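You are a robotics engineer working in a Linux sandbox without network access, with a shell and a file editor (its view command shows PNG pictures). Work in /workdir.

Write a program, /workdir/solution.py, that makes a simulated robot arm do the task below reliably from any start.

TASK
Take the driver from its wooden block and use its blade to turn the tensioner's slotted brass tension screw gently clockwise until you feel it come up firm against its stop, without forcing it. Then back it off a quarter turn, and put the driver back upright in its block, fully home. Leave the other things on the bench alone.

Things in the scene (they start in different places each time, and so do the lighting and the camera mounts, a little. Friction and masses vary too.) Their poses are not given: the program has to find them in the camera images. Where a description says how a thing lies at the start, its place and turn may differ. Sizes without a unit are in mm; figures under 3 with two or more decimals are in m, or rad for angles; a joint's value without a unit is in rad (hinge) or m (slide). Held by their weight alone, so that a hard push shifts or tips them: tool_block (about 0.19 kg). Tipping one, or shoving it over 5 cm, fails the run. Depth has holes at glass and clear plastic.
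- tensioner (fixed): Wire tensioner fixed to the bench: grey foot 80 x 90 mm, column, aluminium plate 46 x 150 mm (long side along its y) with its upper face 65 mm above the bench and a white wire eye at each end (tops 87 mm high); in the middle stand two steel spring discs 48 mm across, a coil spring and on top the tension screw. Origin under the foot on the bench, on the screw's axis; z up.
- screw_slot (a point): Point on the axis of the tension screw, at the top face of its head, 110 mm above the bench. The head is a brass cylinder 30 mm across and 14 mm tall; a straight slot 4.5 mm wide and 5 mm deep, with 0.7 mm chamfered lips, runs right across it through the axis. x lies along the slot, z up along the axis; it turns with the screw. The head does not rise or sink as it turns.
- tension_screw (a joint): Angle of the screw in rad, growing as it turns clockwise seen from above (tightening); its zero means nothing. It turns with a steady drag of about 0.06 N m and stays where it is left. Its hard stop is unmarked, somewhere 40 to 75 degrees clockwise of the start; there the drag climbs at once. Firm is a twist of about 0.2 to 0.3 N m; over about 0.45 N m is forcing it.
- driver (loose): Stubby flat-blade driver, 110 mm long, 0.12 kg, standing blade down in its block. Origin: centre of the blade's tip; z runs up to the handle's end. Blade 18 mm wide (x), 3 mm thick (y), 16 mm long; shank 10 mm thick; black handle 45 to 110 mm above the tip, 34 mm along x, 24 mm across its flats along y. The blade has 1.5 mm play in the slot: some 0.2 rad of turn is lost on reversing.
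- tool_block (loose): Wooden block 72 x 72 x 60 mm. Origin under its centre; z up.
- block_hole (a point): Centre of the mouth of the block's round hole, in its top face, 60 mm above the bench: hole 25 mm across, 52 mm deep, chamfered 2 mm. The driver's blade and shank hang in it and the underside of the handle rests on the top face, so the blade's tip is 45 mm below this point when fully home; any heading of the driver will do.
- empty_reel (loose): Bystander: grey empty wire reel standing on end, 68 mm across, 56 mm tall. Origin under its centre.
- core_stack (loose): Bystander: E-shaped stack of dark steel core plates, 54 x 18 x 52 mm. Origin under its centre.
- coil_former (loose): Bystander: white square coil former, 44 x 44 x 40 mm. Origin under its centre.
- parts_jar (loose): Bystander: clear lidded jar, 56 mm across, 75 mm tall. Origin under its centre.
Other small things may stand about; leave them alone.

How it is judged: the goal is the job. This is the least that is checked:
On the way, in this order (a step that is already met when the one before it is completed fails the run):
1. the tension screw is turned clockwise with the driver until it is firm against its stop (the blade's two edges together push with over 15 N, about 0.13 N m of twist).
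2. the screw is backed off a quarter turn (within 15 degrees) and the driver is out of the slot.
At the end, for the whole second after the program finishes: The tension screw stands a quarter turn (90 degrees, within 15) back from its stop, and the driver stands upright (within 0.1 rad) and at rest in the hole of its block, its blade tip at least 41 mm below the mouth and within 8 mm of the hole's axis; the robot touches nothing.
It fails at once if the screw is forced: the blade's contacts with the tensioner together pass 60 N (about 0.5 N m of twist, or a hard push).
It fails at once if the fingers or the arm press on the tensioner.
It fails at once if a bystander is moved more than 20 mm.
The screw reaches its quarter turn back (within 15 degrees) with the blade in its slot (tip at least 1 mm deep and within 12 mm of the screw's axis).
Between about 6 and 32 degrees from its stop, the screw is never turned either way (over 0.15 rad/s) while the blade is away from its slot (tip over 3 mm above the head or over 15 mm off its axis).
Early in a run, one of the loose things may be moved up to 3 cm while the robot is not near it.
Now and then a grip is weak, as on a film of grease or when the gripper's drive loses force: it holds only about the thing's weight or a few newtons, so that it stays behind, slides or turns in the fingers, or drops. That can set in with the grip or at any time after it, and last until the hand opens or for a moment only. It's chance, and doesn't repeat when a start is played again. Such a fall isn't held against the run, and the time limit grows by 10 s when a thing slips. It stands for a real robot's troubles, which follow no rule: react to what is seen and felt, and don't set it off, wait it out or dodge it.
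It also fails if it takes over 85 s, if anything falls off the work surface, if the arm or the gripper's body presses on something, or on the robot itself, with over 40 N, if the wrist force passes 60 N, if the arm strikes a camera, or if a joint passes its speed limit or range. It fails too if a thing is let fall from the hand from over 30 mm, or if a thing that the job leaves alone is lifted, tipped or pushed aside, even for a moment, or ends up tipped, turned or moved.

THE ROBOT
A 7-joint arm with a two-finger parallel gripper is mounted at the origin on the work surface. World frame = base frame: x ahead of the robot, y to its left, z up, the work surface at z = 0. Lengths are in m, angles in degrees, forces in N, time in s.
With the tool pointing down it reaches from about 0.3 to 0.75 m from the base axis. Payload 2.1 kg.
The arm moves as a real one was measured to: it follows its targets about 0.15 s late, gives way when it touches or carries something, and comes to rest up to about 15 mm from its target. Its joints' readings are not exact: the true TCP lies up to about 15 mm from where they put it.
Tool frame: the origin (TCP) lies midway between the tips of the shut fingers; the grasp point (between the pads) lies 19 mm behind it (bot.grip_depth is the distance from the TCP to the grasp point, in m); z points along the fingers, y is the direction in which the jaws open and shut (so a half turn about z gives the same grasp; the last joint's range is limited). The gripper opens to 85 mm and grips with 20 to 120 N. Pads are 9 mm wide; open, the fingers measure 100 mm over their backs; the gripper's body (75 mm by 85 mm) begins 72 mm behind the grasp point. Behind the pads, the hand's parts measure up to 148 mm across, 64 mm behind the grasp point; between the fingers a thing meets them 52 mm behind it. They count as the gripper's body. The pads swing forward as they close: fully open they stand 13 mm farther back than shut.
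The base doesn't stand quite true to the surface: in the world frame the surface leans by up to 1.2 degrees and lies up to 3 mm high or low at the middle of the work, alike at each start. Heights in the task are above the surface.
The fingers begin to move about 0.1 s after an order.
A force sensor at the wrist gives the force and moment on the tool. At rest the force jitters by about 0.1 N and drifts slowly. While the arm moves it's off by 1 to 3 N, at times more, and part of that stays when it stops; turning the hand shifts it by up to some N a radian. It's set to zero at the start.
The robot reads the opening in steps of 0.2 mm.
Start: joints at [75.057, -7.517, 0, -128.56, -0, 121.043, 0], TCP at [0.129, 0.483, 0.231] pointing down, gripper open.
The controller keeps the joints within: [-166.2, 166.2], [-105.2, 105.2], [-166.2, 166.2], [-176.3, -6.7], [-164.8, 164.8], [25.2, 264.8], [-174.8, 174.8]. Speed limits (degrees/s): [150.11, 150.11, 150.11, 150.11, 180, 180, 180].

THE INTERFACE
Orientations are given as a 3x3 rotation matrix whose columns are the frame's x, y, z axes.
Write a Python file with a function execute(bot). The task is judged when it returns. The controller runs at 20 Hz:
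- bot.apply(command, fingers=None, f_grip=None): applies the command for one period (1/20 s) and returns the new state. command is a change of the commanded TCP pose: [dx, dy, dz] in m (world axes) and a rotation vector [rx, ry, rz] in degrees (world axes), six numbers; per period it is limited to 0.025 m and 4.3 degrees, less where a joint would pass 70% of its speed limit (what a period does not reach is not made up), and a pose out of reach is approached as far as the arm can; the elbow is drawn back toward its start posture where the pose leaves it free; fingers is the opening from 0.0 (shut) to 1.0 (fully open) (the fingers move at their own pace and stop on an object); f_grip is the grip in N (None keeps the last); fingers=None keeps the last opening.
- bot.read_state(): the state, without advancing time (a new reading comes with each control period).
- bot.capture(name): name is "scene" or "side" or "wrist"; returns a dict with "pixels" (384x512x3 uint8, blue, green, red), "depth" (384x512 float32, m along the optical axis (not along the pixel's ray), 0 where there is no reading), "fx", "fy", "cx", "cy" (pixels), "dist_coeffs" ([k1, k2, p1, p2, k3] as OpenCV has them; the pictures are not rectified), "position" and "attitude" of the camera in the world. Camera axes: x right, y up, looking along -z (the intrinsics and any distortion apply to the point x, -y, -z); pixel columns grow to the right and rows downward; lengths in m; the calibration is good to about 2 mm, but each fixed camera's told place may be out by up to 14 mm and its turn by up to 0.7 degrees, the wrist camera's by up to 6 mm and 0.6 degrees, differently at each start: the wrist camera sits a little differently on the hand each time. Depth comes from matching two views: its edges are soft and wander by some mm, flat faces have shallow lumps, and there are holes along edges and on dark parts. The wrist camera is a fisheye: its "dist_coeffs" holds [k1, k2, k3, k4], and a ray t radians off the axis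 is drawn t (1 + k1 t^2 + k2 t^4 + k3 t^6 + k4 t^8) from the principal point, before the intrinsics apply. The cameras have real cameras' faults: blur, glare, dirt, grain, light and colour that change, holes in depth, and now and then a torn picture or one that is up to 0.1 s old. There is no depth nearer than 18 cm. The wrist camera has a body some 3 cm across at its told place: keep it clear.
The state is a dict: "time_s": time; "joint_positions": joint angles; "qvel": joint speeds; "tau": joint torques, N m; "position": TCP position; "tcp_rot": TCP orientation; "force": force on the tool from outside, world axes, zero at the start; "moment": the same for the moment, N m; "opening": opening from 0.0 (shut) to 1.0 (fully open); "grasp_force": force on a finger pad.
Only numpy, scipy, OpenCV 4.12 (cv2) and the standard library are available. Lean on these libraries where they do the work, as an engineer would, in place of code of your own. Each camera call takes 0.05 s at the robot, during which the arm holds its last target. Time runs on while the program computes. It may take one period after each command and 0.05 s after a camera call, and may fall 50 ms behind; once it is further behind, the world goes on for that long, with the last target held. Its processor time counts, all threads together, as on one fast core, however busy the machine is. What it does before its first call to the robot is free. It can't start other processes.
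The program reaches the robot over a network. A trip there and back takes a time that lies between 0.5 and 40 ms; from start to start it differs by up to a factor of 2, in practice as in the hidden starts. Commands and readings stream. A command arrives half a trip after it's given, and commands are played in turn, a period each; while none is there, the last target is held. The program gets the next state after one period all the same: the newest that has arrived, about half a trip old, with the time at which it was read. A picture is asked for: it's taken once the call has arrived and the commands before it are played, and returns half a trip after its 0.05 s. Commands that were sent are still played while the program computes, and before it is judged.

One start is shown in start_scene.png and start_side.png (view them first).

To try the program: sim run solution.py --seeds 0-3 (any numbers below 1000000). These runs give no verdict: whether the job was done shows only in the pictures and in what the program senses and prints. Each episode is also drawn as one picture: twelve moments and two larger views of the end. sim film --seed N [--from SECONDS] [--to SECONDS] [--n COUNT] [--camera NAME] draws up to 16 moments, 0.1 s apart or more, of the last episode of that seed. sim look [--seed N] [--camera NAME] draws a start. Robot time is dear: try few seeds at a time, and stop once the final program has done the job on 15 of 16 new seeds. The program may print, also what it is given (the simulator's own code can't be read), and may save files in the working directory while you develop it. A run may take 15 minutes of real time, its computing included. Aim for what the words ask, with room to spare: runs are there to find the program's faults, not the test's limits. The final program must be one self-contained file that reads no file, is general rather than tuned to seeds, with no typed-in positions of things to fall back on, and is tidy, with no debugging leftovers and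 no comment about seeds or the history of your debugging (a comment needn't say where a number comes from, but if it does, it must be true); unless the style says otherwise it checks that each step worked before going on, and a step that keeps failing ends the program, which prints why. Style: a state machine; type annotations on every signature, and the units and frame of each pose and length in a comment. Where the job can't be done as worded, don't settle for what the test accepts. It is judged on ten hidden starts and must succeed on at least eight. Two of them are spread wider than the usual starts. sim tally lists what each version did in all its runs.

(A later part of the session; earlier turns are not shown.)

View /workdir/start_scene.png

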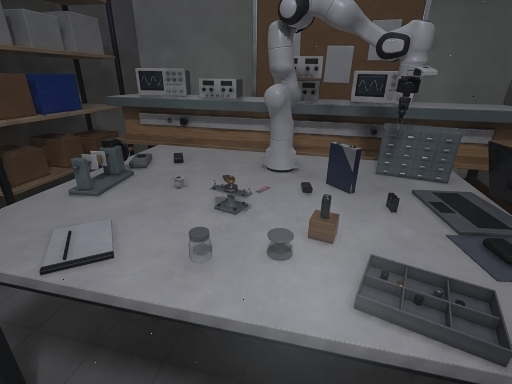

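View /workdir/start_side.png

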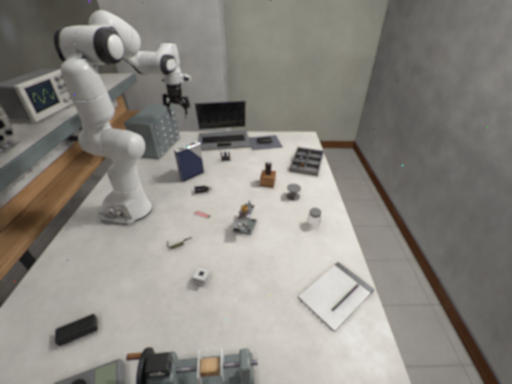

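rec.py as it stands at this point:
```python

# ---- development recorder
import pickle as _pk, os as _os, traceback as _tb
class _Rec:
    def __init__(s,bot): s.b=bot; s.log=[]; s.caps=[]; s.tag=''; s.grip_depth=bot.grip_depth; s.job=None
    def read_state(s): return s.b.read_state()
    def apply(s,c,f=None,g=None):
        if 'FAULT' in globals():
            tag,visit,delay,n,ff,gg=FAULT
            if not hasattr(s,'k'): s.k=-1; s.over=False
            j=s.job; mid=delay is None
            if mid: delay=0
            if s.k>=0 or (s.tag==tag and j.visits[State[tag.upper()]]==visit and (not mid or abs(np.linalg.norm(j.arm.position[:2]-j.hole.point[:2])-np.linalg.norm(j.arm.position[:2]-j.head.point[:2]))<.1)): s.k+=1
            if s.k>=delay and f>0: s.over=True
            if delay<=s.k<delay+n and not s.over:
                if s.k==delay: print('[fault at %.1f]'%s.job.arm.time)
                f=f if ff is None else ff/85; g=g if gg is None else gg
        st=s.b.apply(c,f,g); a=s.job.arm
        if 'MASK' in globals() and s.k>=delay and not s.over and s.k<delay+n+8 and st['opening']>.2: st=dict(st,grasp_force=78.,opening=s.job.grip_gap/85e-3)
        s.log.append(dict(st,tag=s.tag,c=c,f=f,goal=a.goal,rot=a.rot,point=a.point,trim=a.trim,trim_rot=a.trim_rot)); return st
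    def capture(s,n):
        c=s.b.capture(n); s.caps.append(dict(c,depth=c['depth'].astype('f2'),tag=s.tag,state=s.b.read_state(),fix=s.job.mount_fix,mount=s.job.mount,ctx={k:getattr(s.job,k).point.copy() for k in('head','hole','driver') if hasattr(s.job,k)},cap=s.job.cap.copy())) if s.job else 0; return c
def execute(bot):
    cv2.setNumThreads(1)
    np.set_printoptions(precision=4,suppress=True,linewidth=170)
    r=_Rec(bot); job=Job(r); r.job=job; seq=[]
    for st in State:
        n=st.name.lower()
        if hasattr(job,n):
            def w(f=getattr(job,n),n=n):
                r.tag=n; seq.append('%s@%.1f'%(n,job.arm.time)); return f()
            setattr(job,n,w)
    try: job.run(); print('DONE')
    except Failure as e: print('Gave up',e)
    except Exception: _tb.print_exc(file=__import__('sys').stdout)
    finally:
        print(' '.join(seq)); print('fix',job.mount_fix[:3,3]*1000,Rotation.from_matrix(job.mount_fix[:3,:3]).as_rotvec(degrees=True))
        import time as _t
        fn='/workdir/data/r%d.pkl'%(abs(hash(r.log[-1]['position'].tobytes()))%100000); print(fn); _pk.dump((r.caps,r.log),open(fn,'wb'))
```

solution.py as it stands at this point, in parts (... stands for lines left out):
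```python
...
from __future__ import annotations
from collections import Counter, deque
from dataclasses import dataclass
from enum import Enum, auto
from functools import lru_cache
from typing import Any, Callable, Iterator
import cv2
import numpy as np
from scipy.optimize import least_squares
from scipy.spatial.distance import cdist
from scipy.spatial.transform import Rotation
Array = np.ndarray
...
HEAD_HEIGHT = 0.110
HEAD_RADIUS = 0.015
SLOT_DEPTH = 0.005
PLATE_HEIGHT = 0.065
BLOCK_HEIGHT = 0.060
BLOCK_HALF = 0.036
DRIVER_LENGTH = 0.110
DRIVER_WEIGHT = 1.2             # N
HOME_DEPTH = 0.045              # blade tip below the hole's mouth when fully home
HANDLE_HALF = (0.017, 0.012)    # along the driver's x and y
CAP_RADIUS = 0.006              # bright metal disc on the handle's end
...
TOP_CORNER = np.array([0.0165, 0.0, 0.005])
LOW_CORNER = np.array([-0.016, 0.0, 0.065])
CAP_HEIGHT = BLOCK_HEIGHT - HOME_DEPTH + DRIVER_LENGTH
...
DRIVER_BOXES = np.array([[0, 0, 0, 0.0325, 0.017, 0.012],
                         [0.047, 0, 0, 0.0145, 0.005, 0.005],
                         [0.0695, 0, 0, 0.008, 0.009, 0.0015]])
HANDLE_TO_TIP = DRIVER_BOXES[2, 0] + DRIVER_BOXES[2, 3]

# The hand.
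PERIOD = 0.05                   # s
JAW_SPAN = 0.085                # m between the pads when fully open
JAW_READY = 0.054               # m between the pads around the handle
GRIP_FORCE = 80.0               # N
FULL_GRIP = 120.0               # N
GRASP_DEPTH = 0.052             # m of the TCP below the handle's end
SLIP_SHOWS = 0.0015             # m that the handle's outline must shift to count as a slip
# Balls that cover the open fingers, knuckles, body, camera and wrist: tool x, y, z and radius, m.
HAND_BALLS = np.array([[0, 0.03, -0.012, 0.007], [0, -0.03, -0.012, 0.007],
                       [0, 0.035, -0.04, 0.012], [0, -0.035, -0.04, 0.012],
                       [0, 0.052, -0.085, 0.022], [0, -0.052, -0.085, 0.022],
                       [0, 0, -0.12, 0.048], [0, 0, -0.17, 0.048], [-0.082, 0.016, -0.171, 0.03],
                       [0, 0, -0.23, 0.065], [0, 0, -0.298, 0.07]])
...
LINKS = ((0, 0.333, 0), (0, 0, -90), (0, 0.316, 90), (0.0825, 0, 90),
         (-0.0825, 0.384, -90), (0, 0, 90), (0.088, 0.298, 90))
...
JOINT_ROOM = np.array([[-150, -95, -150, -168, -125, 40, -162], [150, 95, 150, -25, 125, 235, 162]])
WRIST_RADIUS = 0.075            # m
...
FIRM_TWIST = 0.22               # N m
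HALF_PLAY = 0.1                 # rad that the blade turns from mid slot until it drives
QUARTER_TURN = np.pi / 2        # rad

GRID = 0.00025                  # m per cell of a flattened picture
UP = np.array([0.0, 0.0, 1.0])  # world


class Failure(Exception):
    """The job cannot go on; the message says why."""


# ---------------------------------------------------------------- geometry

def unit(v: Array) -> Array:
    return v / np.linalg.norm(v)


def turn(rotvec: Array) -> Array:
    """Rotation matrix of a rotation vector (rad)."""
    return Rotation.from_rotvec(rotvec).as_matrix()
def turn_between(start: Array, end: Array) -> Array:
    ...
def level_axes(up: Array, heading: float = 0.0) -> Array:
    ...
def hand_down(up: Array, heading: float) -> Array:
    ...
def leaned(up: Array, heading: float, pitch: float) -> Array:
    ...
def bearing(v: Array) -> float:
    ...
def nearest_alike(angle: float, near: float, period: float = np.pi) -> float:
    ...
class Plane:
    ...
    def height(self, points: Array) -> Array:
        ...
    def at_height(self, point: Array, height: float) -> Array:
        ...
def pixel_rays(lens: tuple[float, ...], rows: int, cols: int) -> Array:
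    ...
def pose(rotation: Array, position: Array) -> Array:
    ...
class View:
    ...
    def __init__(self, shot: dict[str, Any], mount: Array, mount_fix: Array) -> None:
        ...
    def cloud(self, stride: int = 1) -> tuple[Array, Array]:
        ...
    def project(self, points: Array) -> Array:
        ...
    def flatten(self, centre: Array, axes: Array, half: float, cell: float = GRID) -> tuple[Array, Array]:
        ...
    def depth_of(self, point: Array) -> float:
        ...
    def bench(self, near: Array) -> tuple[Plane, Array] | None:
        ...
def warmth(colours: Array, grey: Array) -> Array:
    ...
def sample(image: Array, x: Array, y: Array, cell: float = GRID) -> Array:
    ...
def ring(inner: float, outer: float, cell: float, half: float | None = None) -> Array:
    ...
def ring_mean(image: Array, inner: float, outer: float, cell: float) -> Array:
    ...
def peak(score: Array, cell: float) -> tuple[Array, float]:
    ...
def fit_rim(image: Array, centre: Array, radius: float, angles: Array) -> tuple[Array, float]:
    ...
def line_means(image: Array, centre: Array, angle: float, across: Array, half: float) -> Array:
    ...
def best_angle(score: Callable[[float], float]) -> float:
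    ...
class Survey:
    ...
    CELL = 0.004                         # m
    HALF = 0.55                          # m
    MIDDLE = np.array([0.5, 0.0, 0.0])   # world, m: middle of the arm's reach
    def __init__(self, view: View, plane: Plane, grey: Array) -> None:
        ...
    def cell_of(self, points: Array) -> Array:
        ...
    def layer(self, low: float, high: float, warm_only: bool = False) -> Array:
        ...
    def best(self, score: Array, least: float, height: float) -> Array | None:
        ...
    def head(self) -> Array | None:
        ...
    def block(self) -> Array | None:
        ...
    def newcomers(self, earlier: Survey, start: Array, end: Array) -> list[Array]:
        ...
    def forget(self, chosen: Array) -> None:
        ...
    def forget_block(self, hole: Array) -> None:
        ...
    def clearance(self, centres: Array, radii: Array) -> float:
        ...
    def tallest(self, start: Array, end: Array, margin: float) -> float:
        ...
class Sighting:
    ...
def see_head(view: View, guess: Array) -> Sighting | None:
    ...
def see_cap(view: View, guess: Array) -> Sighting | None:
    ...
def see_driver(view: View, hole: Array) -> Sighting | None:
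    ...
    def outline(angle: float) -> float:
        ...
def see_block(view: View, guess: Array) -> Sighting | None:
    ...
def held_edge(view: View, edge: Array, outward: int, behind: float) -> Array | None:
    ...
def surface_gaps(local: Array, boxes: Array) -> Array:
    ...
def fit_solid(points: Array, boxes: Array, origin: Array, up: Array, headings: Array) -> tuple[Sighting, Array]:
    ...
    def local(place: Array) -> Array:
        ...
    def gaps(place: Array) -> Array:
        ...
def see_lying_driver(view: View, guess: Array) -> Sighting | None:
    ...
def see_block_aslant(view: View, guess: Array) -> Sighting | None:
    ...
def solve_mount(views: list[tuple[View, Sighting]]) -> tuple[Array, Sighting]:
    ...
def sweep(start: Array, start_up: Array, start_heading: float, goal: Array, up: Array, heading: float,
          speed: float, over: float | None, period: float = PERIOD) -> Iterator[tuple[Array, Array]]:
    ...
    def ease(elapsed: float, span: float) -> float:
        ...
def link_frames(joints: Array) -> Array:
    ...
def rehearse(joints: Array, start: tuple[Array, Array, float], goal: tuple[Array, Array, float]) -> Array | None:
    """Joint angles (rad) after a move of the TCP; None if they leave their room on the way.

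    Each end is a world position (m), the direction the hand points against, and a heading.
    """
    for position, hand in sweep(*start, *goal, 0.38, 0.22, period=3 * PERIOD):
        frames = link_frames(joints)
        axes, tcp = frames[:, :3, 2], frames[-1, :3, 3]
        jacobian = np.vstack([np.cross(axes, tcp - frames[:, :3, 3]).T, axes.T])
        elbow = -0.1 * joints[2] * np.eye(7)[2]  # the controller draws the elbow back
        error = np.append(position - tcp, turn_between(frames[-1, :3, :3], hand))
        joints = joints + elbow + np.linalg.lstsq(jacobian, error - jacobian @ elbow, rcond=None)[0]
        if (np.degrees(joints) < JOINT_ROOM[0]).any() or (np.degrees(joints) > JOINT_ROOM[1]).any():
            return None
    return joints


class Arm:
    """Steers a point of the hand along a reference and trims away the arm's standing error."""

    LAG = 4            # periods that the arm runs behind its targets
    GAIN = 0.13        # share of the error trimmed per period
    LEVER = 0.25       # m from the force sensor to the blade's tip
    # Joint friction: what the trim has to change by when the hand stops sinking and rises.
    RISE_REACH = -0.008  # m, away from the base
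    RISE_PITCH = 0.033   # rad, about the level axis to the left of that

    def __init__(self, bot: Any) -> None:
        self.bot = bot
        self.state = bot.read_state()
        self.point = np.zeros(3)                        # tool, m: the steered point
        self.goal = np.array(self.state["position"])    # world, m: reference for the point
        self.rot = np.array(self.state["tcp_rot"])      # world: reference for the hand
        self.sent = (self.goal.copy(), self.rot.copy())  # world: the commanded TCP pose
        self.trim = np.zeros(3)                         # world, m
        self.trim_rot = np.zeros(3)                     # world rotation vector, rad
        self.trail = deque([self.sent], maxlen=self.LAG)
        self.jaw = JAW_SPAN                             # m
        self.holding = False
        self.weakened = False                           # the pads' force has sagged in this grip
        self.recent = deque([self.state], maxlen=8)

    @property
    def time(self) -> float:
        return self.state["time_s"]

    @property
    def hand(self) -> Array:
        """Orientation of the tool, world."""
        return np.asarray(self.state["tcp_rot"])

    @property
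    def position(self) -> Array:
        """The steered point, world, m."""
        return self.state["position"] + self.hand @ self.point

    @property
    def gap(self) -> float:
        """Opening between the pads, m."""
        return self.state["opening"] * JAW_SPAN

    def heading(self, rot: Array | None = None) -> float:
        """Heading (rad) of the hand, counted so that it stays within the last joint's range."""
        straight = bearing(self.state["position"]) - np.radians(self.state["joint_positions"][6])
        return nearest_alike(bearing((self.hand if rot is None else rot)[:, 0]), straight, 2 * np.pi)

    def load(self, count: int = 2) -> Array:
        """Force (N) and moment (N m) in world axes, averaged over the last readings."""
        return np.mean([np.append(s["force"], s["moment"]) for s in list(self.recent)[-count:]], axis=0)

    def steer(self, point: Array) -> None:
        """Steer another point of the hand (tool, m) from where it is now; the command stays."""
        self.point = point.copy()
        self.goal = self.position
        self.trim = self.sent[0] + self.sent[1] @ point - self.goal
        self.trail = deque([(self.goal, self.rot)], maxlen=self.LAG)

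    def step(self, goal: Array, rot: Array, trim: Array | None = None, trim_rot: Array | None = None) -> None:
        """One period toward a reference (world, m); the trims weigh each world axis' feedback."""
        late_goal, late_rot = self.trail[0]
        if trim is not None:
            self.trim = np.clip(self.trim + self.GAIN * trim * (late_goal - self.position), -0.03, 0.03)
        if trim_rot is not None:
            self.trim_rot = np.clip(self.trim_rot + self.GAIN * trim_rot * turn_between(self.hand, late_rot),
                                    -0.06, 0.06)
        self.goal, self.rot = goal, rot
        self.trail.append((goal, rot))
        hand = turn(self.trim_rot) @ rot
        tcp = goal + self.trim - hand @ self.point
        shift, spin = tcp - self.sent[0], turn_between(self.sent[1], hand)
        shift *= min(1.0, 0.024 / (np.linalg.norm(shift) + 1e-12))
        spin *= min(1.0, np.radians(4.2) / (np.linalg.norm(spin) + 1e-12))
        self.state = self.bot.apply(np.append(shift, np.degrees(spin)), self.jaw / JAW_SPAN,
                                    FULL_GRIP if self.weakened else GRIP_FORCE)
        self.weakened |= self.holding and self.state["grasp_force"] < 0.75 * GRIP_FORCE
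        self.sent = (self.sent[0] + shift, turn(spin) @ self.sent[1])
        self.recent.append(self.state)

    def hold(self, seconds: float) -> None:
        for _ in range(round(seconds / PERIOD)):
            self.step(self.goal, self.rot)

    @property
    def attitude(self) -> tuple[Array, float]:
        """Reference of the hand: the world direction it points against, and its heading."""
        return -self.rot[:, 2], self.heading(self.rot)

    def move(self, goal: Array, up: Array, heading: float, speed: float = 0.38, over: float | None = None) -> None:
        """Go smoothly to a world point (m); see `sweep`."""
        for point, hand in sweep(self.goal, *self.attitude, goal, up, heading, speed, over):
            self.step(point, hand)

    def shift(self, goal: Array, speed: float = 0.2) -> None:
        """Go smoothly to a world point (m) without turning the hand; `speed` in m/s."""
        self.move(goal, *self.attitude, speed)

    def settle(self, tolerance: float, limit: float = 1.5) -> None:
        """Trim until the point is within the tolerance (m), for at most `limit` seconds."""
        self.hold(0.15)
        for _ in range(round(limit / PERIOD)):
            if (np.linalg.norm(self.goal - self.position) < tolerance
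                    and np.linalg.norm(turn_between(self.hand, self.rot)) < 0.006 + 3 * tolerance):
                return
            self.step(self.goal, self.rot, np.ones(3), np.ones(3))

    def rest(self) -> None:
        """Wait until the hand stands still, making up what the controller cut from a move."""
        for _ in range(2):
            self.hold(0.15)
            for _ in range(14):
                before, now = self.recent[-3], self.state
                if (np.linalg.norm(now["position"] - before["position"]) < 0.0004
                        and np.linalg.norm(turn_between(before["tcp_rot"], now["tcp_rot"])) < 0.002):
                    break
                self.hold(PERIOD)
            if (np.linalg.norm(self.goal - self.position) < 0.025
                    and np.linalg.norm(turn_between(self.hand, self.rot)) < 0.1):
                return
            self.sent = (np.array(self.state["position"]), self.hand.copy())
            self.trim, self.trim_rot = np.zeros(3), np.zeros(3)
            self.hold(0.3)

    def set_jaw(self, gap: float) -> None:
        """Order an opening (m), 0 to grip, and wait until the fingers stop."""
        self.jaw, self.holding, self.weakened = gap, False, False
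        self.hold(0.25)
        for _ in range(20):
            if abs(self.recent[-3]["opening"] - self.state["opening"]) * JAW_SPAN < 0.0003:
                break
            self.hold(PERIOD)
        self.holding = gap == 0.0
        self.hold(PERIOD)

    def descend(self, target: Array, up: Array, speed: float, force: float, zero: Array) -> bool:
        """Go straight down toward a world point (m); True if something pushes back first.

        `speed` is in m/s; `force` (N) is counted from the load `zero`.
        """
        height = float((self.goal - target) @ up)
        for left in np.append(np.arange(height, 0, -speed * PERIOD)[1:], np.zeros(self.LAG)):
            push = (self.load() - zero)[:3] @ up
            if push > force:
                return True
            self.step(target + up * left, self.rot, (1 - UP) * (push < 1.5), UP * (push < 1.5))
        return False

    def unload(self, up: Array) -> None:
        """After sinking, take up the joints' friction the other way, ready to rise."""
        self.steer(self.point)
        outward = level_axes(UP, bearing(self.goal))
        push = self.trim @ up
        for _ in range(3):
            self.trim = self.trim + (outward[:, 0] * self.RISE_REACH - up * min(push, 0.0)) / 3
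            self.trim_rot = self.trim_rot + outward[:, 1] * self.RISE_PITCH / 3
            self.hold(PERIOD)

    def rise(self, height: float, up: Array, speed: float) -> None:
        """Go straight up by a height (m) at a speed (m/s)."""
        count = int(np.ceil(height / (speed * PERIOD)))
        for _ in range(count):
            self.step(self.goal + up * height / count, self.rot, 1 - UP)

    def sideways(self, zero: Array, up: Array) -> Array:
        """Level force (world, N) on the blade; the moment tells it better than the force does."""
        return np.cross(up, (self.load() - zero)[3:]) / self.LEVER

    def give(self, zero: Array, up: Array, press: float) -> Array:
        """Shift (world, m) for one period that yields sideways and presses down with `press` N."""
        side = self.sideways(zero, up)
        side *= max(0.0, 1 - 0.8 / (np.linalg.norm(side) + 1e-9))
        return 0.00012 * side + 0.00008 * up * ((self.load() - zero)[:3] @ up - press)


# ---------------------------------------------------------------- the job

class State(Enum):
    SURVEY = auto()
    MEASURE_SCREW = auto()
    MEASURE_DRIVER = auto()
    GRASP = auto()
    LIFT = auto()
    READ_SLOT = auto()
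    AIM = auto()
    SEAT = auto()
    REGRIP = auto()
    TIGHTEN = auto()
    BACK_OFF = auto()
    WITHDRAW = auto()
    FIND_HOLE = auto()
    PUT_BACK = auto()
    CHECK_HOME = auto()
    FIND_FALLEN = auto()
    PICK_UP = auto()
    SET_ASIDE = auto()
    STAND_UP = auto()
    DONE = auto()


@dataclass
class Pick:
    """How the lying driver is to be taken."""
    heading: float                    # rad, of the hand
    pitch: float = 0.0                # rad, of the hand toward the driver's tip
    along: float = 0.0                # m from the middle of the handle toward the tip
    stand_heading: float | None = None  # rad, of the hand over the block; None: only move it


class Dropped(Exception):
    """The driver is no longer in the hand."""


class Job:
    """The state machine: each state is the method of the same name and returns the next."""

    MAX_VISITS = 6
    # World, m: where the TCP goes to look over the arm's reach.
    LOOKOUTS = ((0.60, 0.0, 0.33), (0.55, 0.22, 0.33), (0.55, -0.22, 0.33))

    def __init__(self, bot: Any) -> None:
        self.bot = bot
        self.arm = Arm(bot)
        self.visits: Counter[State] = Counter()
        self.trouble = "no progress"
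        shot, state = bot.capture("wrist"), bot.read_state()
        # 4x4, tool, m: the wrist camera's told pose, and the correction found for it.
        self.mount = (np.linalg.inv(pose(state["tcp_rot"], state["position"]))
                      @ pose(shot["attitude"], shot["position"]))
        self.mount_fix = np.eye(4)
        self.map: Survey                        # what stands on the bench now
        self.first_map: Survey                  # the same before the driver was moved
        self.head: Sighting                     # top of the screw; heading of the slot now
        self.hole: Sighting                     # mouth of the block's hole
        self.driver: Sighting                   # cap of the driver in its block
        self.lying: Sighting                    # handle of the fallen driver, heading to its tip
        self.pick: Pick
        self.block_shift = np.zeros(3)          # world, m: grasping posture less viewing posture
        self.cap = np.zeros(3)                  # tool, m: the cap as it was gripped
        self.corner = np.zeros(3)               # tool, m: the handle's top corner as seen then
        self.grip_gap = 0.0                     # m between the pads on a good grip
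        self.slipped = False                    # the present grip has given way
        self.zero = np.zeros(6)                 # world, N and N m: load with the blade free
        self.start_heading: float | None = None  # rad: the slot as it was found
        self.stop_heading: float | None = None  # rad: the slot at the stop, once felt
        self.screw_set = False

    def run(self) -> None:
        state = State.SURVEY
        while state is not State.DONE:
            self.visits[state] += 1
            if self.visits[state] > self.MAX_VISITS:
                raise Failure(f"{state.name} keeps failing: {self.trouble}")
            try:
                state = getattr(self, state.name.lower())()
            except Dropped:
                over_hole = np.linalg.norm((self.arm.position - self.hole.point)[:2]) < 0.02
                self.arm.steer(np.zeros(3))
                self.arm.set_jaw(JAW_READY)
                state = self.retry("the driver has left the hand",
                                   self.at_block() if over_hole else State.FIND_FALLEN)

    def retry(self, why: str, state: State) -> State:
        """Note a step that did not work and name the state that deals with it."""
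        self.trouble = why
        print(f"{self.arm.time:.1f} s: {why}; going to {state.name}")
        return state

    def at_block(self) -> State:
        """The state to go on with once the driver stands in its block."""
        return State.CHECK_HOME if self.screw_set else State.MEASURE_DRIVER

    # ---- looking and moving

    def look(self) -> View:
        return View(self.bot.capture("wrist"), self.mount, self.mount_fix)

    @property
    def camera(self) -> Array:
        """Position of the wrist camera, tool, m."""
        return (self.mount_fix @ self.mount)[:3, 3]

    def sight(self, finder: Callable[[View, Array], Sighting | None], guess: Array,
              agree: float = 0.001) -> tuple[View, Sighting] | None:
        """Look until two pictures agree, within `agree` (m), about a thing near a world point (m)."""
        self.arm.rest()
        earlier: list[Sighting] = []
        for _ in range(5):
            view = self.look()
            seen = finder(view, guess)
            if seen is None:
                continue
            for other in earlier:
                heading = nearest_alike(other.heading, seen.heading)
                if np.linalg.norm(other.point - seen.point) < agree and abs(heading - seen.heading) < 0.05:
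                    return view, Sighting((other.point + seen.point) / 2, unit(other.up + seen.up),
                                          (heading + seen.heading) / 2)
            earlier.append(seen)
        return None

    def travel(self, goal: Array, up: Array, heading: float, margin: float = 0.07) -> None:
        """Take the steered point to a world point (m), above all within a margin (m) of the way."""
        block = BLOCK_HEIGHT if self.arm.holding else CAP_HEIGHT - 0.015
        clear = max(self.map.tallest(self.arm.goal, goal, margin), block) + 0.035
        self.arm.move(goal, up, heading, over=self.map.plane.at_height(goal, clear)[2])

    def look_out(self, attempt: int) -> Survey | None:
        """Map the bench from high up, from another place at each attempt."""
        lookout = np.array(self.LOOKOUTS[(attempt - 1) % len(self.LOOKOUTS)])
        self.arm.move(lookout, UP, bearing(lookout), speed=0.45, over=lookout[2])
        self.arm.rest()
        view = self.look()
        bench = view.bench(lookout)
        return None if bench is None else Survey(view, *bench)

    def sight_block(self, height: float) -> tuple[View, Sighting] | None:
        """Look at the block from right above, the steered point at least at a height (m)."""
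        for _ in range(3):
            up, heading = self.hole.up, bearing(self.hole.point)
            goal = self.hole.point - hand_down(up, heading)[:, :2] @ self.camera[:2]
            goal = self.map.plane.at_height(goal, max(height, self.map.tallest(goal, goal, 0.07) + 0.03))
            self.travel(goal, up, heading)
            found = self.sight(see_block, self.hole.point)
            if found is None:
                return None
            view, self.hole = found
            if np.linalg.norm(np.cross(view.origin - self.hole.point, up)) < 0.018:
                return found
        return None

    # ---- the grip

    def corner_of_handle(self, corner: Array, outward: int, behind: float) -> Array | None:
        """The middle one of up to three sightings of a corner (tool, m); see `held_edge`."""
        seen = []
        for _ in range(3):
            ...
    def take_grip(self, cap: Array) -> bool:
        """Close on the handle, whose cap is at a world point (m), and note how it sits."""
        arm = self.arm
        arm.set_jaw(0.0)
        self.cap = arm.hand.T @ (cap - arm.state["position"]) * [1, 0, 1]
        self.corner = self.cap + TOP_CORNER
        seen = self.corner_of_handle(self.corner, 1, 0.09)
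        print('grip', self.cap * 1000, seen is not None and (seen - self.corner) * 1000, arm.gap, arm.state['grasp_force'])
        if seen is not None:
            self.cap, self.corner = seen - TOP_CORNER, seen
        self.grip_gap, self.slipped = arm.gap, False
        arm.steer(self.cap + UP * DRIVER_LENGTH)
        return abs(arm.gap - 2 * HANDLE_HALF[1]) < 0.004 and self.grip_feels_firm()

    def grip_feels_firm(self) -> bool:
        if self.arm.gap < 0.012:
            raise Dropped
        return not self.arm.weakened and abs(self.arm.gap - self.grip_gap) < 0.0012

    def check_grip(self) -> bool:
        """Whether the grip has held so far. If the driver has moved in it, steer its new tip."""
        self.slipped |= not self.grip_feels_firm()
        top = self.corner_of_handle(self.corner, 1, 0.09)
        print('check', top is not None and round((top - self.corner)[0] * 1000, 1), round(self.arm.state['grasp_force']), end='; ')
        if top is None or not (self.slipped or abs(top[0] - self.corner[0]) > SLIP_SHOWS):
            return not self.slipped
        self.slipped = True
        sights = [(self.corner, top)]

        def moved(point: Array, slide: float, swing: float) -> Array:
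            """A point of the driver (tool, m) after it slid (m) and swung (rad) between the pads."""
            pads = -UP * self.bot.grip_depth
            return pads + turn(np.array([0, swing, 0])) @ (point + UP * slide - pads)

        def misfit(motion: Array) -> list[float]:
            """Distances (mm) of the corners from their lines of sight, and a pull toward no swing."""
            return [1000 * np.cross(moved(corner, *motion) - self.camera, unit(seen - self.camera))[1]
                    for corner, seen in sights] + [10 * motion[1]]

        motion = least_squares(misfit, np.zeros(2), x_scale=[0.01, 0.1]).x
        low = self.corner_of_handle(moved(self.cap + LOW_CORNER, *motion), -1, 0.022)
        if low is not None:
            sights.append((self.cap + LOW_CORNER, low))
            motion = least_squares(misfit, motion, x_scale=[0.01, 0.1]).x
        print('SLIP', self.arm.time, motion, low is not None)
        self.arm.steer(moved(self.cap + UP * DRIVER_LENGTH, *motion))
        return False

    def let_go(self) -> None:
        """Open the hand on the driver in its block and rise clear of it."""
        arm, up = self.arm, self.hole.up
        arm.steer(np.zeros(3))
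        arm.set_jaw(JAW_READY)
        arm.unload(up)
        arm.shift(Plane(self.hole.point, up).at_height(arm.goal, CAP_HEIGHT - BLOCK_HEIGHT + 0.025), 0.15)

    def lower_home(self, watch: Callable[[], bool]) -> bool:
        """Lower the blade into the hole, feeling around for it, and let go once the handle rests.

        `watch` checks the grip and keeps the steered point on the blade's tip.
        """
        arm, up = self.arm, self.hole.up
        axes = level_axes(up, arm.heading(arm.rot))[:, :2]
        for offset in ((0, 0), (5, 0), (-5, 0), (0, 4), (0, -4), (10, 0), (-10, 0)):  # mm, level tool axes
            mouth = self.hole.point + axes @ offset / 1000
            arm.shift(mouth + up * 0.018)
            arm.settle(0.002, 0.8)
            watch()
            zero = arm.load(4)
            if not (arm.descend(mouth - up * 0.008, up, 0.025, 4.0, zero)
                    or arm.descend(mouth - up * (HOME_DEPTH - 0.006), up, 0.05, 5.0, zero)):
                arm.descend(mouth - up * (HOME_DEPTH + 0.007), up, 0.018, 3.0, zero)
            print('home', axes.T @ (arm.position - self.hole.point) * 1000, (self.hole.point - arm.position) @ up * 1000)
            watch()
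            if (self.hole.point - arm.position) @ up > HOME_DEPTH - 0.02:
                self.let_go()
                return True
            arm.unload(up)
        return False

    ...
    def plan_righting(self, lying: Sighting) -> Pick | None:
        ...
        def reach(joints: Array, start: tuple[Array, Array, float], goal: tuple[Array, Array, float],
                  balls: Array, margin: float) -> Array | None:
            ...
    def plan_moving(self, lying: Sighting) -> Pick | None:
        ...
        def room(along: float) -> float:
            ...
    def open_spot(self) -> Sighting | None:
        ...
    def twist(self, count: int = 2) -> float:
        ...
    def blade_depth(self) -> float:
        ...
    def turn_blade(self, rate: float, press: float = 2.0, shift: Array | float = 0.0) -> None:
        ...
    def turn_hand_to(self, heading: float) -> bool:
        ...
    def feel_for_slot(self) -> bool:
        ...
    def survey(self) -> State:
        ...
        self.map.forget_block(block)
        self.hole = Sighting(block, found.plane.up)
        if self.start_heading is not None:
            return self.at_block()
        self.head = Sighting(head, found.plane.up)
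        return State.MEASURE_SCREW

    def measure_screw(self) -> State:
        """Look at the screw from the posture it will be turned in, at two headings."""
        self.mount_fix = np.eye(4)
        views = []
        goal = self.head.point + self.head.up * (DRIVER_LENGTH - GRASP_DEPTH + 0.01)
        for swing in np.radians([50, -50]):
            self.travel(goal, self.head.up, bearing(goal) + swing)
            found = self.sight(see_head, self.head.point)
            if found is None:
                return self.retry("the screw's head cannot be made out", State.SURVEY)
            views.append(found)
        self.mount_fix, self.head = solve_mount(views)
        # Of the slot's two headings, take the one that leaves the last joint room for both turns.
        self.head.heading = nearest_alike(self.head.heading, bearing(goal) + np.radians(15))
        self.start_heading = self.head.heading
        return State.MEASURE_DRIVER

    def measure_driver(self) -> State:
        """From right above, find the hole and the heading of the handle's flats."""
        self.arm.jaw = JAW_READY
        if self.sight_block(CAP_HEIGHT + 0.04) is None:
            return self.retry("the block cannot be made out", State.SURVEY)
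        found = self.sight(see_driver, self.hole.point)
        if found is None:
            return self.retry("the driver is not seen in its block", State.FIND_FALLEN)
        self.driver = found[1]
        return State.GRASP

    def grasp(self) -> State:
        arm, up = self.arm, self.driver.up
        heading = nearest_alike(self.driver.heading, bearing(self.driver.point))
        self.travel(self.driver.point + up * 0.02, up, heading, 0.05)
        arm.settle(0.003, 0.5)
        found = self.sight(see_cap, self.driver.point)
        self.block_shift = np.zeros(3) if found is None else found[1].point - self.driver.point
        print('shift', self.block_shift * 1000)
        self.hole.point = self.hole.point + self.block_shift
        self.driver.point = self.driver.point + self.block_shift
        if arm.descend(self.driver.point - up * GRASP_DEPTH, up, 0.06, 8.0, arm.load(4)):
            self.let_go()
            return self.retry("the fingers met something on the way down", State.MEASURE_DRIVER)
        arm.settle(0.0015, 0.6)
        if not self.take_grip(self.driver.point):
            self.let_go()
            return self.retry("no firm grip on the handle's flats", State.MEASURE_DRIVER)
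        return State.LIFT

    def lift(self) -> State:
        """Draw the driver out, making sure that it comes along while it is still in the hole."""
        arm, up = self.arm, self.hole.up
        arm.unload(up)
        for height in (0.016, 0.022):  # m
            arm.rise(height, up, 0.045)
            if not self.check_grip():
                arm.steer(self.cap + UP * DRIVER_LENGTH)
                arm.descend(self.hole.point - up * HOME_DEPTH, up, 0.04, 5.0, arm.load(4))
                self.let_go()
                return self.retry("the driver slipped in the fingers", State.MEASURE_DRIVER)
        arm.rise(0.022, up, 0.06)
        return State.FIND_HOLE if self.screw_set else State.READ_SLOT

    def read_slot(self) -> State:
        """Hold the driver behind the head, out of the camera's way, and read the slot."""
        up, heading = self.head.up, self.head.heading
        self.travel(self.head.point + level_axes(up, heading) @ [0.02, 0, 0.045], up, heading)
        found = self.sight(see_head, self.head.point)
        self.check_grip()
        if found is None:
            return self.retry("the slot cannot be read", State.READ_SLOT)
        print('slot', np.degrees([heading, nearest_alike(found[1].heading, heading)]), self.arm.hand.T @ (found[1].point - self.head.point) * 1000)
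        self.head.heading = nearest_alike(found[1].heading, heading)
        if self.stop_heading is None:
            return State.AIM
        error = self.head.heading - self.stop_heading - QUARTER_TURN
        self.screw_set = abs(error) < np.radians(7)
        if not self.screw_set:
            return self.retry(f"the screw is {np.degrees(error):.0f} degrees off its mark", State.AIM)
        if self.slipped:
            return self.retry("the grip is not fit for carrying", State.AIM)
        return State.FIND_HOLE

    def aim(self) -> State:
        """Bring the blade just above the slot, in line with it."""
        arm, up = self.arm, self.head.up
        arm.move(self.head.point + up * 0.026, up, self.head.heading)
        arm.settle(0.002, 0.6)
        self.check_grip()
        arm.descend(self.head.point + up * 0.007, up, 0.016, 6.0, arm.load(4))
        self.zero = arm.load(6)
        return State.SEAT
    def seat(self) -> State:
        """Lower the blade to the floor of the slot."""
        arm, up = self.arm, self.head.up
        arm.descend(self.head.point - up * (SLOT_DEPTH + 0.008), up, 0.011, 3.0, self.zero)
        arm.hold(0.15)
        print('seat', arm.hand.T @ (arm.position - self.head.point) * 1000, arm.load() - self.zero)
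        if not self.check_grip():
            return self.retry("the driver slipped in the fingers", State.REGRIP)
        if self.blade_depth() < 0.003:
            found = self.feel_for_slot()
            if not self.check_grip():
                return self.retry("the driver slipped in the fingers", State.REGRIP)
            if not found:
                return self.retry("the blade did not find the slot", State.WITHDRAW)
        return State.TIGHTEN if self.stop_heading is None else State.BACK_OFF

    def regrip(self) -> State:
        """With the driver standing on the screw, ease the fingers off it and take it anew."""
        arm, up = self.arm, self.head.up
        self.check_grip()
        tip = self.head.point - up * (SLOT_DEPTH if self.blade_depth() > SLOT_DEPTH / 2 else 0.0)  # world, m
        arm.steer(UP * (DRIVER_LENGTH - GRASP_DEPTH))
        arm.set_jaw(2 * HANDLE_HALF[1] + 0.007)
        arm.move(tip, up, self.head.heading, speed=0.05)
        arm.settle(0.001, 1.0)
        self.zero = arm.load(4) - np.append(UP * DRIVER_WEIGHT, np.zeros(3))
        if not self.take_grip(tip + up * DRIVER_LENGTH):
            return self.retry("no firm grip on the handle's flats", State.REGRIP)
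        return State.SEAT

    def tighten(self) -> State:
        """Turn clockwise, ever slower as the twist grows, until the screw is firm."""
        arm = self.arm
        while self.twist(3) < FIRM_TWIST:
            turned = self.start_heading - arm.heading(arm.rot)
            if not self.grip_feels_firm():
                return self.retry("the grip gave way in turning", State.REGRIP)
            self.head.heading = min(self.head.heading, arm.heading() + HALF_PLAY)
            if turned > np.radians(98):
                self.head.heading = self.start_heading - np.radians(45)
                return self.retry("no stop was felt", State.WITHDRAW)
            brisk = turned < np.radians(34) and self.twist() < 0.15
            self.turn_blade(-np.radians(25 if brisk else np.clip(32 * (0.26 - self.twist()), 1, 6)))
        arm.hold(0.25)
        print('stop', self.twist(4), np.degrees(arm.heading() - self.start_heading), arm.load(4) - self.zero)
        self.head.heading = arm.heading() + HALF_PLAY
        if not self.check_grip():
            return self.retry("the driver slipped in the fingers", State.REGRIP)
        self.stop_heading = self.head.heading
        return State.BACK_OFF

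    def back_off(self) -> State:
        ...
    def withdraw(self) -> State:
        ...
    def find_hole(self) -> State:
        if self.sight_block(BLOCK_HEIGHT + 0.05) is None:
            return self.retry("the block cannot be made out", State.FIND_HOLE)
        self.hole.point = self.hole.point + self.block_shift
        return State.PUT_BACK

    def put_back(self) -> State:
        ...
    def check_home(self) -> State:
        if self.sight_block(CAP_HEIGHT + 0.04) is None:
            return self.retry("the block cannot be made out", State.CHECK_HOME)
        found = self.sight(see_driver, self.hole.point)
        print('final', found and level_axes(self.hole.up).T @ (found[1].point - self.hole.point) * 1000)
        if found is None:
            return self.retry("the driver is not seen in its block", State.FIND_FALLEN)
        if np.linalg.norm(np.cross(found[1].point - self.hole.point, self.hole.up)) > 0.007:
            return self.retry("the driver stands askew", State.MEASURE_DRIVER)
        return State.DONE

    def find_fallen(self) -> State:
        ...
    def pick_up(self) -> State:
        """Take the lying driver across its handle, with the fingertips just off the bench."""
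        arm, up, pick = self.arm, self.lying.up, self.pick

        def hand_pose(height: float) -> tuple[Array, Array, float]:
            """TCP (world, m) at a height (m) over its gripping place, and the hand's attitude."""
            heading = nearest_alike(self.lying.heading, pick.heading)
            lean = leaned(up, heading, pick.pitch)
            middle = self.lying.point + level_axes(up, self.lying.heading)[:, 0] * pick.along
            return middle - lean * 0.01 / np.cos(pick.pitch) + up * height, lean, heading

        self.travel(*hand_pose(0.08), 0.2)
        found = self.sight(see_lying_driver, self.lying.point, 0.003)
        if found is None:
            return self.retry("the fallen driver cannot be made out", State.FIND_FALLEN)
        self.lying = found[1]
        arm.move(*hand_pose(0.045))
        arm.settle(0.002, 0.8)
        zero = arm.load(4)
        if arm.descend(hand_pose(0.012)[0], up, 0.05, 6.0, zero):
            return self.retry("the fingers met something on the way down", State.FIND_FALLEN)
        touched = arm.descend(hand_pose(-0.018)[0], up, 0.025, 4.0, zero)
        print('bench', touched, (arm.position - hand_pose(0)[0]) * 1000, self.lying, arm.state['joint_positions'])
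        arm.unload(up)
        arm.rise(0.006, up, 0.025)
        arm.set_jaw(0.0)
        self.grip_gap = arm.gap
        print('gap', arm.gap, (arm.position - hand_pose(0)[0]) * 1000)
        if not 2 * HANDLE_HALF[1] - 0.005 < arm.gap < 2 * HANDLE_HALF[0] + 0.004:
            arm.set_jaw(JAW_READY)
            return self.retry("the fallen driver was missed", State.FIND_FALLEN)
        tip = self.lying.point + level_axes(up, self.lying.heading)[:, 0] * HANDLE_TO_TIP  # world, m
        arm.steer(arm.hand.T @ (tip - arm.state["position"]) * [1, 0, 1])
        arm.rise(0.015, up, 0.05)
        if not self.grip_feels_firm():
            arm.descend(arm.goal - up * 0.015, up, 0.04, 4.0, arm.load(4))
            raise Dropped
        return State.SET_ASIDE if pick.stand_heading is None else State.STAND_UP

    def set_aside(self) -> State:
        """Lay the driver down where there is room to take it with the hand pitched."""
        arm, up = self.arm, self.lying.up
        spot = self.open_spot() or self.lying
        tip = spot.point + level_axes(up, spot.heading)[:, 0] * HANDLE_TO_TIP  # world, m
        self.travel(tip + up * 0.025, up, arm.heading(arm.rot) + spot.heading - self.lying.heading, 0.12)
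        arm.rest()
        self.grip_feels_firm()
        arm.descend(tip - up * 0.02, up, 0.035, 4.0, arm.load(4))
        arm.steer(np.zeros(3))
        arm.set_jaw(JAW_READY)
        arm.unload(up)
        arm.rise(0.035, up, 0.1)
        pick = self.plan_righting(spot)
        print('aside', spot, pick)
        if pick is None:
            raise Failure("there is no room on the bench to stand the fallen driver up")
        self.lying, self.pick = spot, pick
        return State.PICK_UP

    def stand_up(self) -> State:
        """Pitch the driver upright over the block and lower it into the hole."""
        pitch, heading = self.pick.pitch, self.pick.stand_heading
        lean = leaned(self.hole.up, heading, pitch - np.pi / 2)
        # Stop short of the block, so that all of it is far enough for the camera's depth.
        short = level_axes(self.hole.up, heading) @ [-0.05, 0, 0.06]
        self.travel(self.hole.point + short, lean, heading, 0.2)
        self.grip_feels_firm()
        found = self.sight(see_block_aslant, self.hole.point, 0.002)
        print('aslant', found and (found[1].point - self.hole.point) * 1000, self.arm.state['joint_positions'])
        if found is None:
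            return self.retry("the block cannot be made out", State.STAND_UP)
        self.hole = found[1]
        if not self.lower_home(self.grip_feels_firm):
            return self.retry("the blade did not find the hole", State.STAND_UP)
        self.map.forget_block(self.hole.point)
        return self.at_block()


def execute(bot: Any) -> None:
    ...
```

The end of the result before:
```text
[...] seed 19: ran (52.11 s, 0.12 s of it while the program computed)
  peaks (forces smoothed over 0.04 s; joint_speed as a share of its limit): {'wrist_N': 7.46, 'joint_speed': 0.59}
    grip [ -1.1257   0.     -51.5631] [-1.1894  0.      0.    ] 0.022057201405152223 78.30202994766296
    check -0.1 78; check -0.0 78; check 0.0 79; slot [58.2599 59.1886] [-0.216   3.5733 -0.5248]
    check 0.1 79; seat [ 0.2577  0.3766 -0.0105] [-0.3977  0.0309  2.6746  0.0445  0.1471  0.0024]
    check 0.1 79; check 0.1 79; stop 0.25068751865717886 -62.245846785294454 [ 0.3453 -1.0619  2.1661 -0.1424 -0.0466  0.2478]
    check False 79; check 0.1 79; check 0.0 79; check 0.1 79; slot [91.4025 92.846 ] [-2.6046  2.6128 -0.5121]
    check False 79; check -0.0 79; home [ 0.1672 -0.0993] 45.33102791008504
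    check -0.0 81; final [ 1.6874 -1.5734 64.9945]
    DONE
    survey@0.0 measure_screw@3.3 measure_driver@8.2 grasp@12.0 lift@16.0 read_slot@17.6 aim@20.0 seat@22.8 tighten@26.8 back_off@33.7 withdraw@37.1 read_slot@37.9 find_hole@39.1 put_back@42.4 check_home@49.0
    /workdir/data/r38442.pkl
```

```bash
cd /workdir; cat > e5.py <<'E'
exec(open('ed.py').read())
import re
s=''.join(l for l in s.splitlines(True) if not re.match(r"\s*print\('",l))
# drop detection in the arm
rep('''class Dropped(Exception):
    """The driver is no longer in the hand."""


''','')
rep('''    """The job cannot go on; the message says why."""
''','''    """The job cannot go on; the message says why."""


class Dropped(Exception):
    """The driver is no longer in the hand."""
''')
rep("""        self.recent.append(self.state)
""","""        self.recent.append(self.state)
        if self.holding and self.gap < HANDLE_HALF[1]:
            self.holding = False
            raise Dropped
""")
rep("""        if self.arm.gap < 0.012:
            raise Dropped
""","")
rep("""        self.grip_feels_firm()
        arm.descend(tip""","""        arm.descend(tip""")
rep("""        self.grip_feels_firm()
        found = self.sight(see_block_aslant""","""        found = self.sight(see_block_aslant""")
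rep("        touched = arm.descend(hand_pose(-0.018)","        arm.descend(hand_pose(-0.018)")
rep("        if seen is not None:\n            self.cap, self.corner","        if seen is not None and abs(seen[0] - self.corner[0]) < 0.012:\n            self.cap, self.corner")
rep("MAX_VISITS = 6","MAX_VISITS = 8")
rep("    GRASP = auto()\n","    APPROACH = auto()\n    GRASP = auto()\n")
rep("JAW_READY = 0.054               # m between the pads around the handle\n","JAW_READY = 0.054               # m between the pads when going around the handle\nJAW_EASED = 0.031               # m between the pads when they only keep the driver from tipping\n")
between("    def sight_block(","    # ---- the grip",'''    def sight_block(self, height: float) -> bool:
        """Find the hole from right above, the steered point at least at a height (m)."""

        def outlook(heading: float) -> Array:
            """World point (m) for the steered point that puts the camera over the hole."""
            point = self.hole.point - hand_down(self.hole.up, heading)[:, :2] @ self.camera[:2]
            return self.map.plane.at_height(point, max(height, self.map.tallest(point, point, 0.07) + 0.03))

        headings = bearing(self.hole.point) + np.radians([0, 90, -90])
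        for heading in sorted(headings, key=lambda h: np.linalg.norm(outlook(h)[:2]) > 0.74):
            for _ in range(2):
                self.travel(outlook(heading), self.hole.up, heading)
                found = self.sight(see_block, self.hole.point)
                if found is None:
                    break
                view, self.hole = found
                if np.linalg.norm(np.cross(view.origin - self.hole.point, self.hole.up)) < 0.02:
                    return True
        return False

''')
s=s.replace("if self.sight_block(CAP_HEIGHT + 0.04) is None:","if not self.sight_block(CAP_HEIGHT + 0.04):").replace("if self.sight_block(BLOCK_HEIGHT + 0.05) is None:","if not self.sight_block(BLOCK_HEIGHT + 0.05):")
rep("""        for swing in np.radians([50, -50]):
""","""        aside = (0, 35, -35)[(self.visits[State.MEASURE_SCREW] - 1) % 3]  # degrees: other glare at each try
        for swing in np.radians([aside + 50, aside - 50]):
""")
between("        self.driver = found[1]\n        return State.GRASP","    def read_slot(",'''        self.driver = found[1]
        self.driver.heading = nearest_alike(self.driver.heading, bearing(self.driver.point))
        return State.APPROACH

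    def approach(self) -> State:
        """Bring the open fingers down beside the handle's flats."""
        arm, up = self.arm, self.driver.up
        self.travel(self.driver.point + up * 0.02, up, self.driver.heading, 0.05)
        arm.settle(0.003, 0.5)
        # Where the cap shows, it corrects for the change of posture.
        found = self.sight(see_cap, self.driver.point)
        self.block_shift = np.zeros(3) if found is None else found[1].point - self.driver.point
        self.hole.point = self.hole.point + self.block_shift
        self.driver.point = self.driver.point + self.block_shift
        if arm.descend(self.driver.point - up * GRASP_DEPTH, up, 0.06, 8.0, arm.load(4)):
            self.let_go()
            return self.retry("the fingers met something on the way down", State.MEASURE_DRIVER)
        return State.GRASP

    def grasp(self) -> State:
        """Close on the driver as it stands in its block."""
        self.arm.settle(0.0015, 0.6)
        if self.take_grip(self.driver.point):
            return State.LIFT
        if self.arm.weakened:
            return self.grasp_again("the grip is weak")
        self.let_go()
        return self.retry("the fingers are not on the handle's flats", State.MEASURE_DRIVER)

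    def lift(self) -> State:
        """Draw the driver out, making sure that it comes along while it is still in the hole."""
        arm, up = self.arm, self.hole.up
        arm.unload(up)
        for height in (0.016, 0.022):  # m
            arm.rise(height, up, 0.045)
            if not self.check_grip():
                arm.descend(self.hole.point - up * (HOME_DEPTH + 0.003), up, 0.04, 4.0, arm.load(4))
                return self.grasp_again("the driver slipped in the fingers")
        arm.rise(0.022, up, 0.06)
        return State.FIND_HOLE if self.screw_set else State.READ_SLOT

''')
rep("    def lower_home(",'''    def grasp_again(self, why: str) -> State:
        """Ease the fingers off the driver in its block and go back to the gripping place."""
        self.arm.steer(np.zeros(3))
        self.arm.set_jaw(JAW_EASED)
        self.arm.shift(self.driver.point - self.driver.up * GRASP_DEPTH, 0.05)
        return self.retry(why, State.GRASP)

    def lower_home(''')
between("    def read_slot(","    def aim(",'''    def read_slot(self) -> State:
        """Hold the driver behind the head, out of the camera's way, and read the slot."""
        up, heading = self.head.up, self.head.heading
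        for behind, swing in ((0.02, 0.0), (0.03, 0.6), (0.03, -0.6)):  # m, rad: other glare at each try
            self.travel(self.head.point + level_axes(up, heading + swing) @ [behind, 0, 0.045], up, heading + swing)
            found = self.sight(see_head, self.head.point)
            self.check_grip()
            if found is not None:
                break
        else:
            return self.retry("the slot cannot be read", State.READ_SLOT)
        self.head.heading = nearest_alike(found[1].heading, heading)
        if self.stop_heading is None:
            return State.AIM
        backed = self.head.heading - self.stop_heading
        print(f"{self.arm.time:.1f} s: the slot stands {np.degrees(backed):.0f} degrees back from the stop")
        self.screw_set = abs(backed - QUARTER_TURN) < np.radians(6)
        if not self.screw_set:
            return self.retry("the screw is off its mark", State.AIM)
        if self.slipped:
            return self.retry("the grip is not fit for carrying", State.AIM)
        return State.FIND_HOLE

''')
between("    def regrip(","    def tighten(",'''    def regrip(self) -> State:
        """With the driver standing in the slot, ease the fingers off it and take it anew."""
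        arm, up = self.arm, self.head.up
        floor = self.head.point - up * SLOT_DEPTH  # world, m
        arm.steer(UP * (DRIVER_LENGTH - GRASP_DEPTH))
        arm.set_jaw(JAW_EASED)
        arm.move(floor, up, self.head.heading, speed=0.05)
        arm.settle(0.001, 1.0)
        self.zero = arm.load(4) - np.append(UP * DRIVER_WEIGHT, np.zeros(3))
        if not self.take_grip(floor + up * DRIVER_LENGTH):
            return self.retry("no firm grip on the handle's flats", State.REGRIP)
        return State.SEAT

''')
rep("""                return self.retry("the blade did not find the slot", State.WITHDRAW)
""","""                return self.retry("the blade did not find the slot", State.WITHDRAW)
            side = level_axes(up, self.head.heading)[:, 1]
            self.head.point = self.head.point + side * ((arm.position - self.head.point) @ side)
""")
rep("        self.stop_heading = self.head.heading\n","""        self.stop_heading = self.head.heading
        print(f"{arm.time:.1f} s: firm at {self.twist(4):.2f} N m, "
              f"{np.degrees(self.start_heading - self.stop_heading):.0f} degrees from the start")
""")
rep("""            return self.retry("the block cannot be made out", State.CHECK_HOME)""","""            return self.retry("the block cannot be made out", State.SURVEY)""")
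save()
r=open('rec.py').read()
r=r.replace("_pk.dump((r.caps,r.log),open(fn,'wb'))","_pk.dump((r.caps[:65],r.log),open(fn,'wb'))")
open('rec.py','w').write(r)
E
python3 e5.py; rm -f data/r48589.pkl; cat > t8.py <<'E'
import solution
from solution import *
import pickle,glob
np.set_printoptions(precision=2,suppress=True,linewidth=170)
P=[];F=[]
_p,_f=solution.peak,solution.fit_rim
def peak(*a): r=_p(*a);P.append(r[1]);return r
def fr(*a): r=_f(*a);F.append(r[1]);return r
solution.peak=peak;solution.fit_rim=fr
done=set()
for f in sorted(glob.glob('data/r[1-9]*.pkl')):
    caps,log=pickle.load(open(f,'rb'))
    V=lambda c:View(c,c['mount'],c['fix'])
    v=V(caps[0]);m=Survey(v,*v.bench(np.array([.6,0,0])));P.clear();H=m.head();B=m.block();sv=np.array(P)
    if tuple(H.round(2)) in done:continue
    done.add(tuple(H.round(2)))
    hc=[];hf=[];nb=[0,0];nd=[0,0];cap=[]
    for c in caps:
        if c['tag'] in('measure_screw','read_slot'):
            P.clear();F.clear();see_head(V(c),c['ctx']['head']);hc+=P;hf+=F
        if c['tag'] in('measure_driver','find_hole'):
            nb[see_block(V(c),c['ctx']['hole']) is None]+=1
        if c['tag'] in('measure_driver',):
            P.clear();nd[see_driver(V(c),c['ctx']['hole']) is None]+=1;cap+=P
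    print(f[5:],H[:2],B[:2],'survey',sv,'head contrast %.2f fit %.2f'%(min(hc),min(hf)),'block',nb,'drv',nd,'cap %.2f'%min(cap),'tall %.2f'%m.tallest(H,B,.25))
E
OMP_NUM_THREADS=1 python3 t8.py
```

```text
r10988.pkl [0.44 0.27] [ 0.48 -0.2 ] survey [0.98 0.65] head contrast 0.30 fit 0.94 block [4, 25] drv [28, 1] cap 0.72 tall 0.27
r11885.pkl [ 0.5  -0.24] [0.51 0.22] survey [1.   0.69] head contrast 0.51 fit 0.96 block [6, 0] drv [4, 0] cap 0.91 tall 0.22
r17824.pkl [ 0.42 -0.19] [0.59 0.11] survey [1.   0.67] head contrast 0.78 fit 0.69 block [8, 0] drv [4, 0] cap 0.95 tall 0.25
r22627.pkl [ 0.59 -0.07] [0.66 0.17] survey [0.96 0.67] head contrast 0.50 fit 0.92 block [6, 0] drv [4, 0] cap 0.93 tall 0.26
r27128.pkl [ 0.66 -0.2 ] [0.52 0.04] survey [1.   0.78] head contrast 0.44 fit 0.92 block [6, 0] drv [4, 0] cap 0.91 tall 0.25
r29972.pkl [ 0.59 -0.21] [0.5  0.19] survey [0.98 0.65] head contrast 0.44 fit 0.75 block [6, 0] drv [4, 0] cap 0.95 tall 0.26
r38442.pkl [ 0.59 -0.16] [0.59 0.21] survey [1.   0.64] head contrast 0.46 fit 0.78 block [6, 0] drv [4, 0] cap 0.65 tall 0.27
r41756.pkl [ 0.63 -0.11] [0.56 0.2 ] survey [1.   0.71] head contrast 0.57 fit 0.92 block [6, 0] drv [4, 0] cap 0.88 tall 0.26
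r44764.pkl [0.45 0.23] [ 0.56 -0.2 ] survey [0.98 0.77] head contrast 0.27 fit 0.94 block [6, 0] drv [4, 0] cap 0.87 tall 0.24
r59429.pkl [0.58 0.15] [ 0.45 -0.32] survey [1.   0.65] head contrast 0.56 fit 0.92 block [4, 0] drv [4, 0] cap 0.78 tall 0.25
r71144.pkl [ 0.54 -0.25] [0.55 0.28] survey [1.  0.6] head contrast 0.24 fit 0.69 block [4, 0] drv [4, 0] cap 0.93 tall 0.26
r71805.pkl [0.56 0.22] [ 0.58 -0.16] survey [1.   0.71] head contrast 0.52 fit 0.92 block [6, 0] drv [4, 0] cap 0.88 tall 0.24
r73486.pkl [0.47 0.16] [ 0.46 -0.29] survey [0.98 0.66] head contrast 0.39 fit 0.86 block [6, 0] drv [4, 0] cap 0.95 tall 0.20
r77443.pkl [ 0.53 -0.25] [0.54 0.08] survey [1.   0.72] head contrast 0.48 fit 0.90 block [6, 0] drv [4, 0] cap 0.82 tall 0.27
r84910.pkl [0.59 0.16] [ 0.49 -0.24] survey [1.   0.65] head contrast 0.45 fit 0.59 block [6, 0] drv [4, 0] cap 0.91 tall 0.25
r94901.pkl [0.43 0.34] [ 0.57 -0.14] survey [1.   0.73] head contrast 0.43 fit 0.92 block [6, 0] drv [4, 0] cap 0.85 tall 0.22
r97176.pkl [0.6 0.1] [ 0.65 -0.2 ] survey [1.   0.69] head contrast 0.37 fit 0.92 block [6, 0] drv [4, 0] cap 0.91 tall 0.25
```

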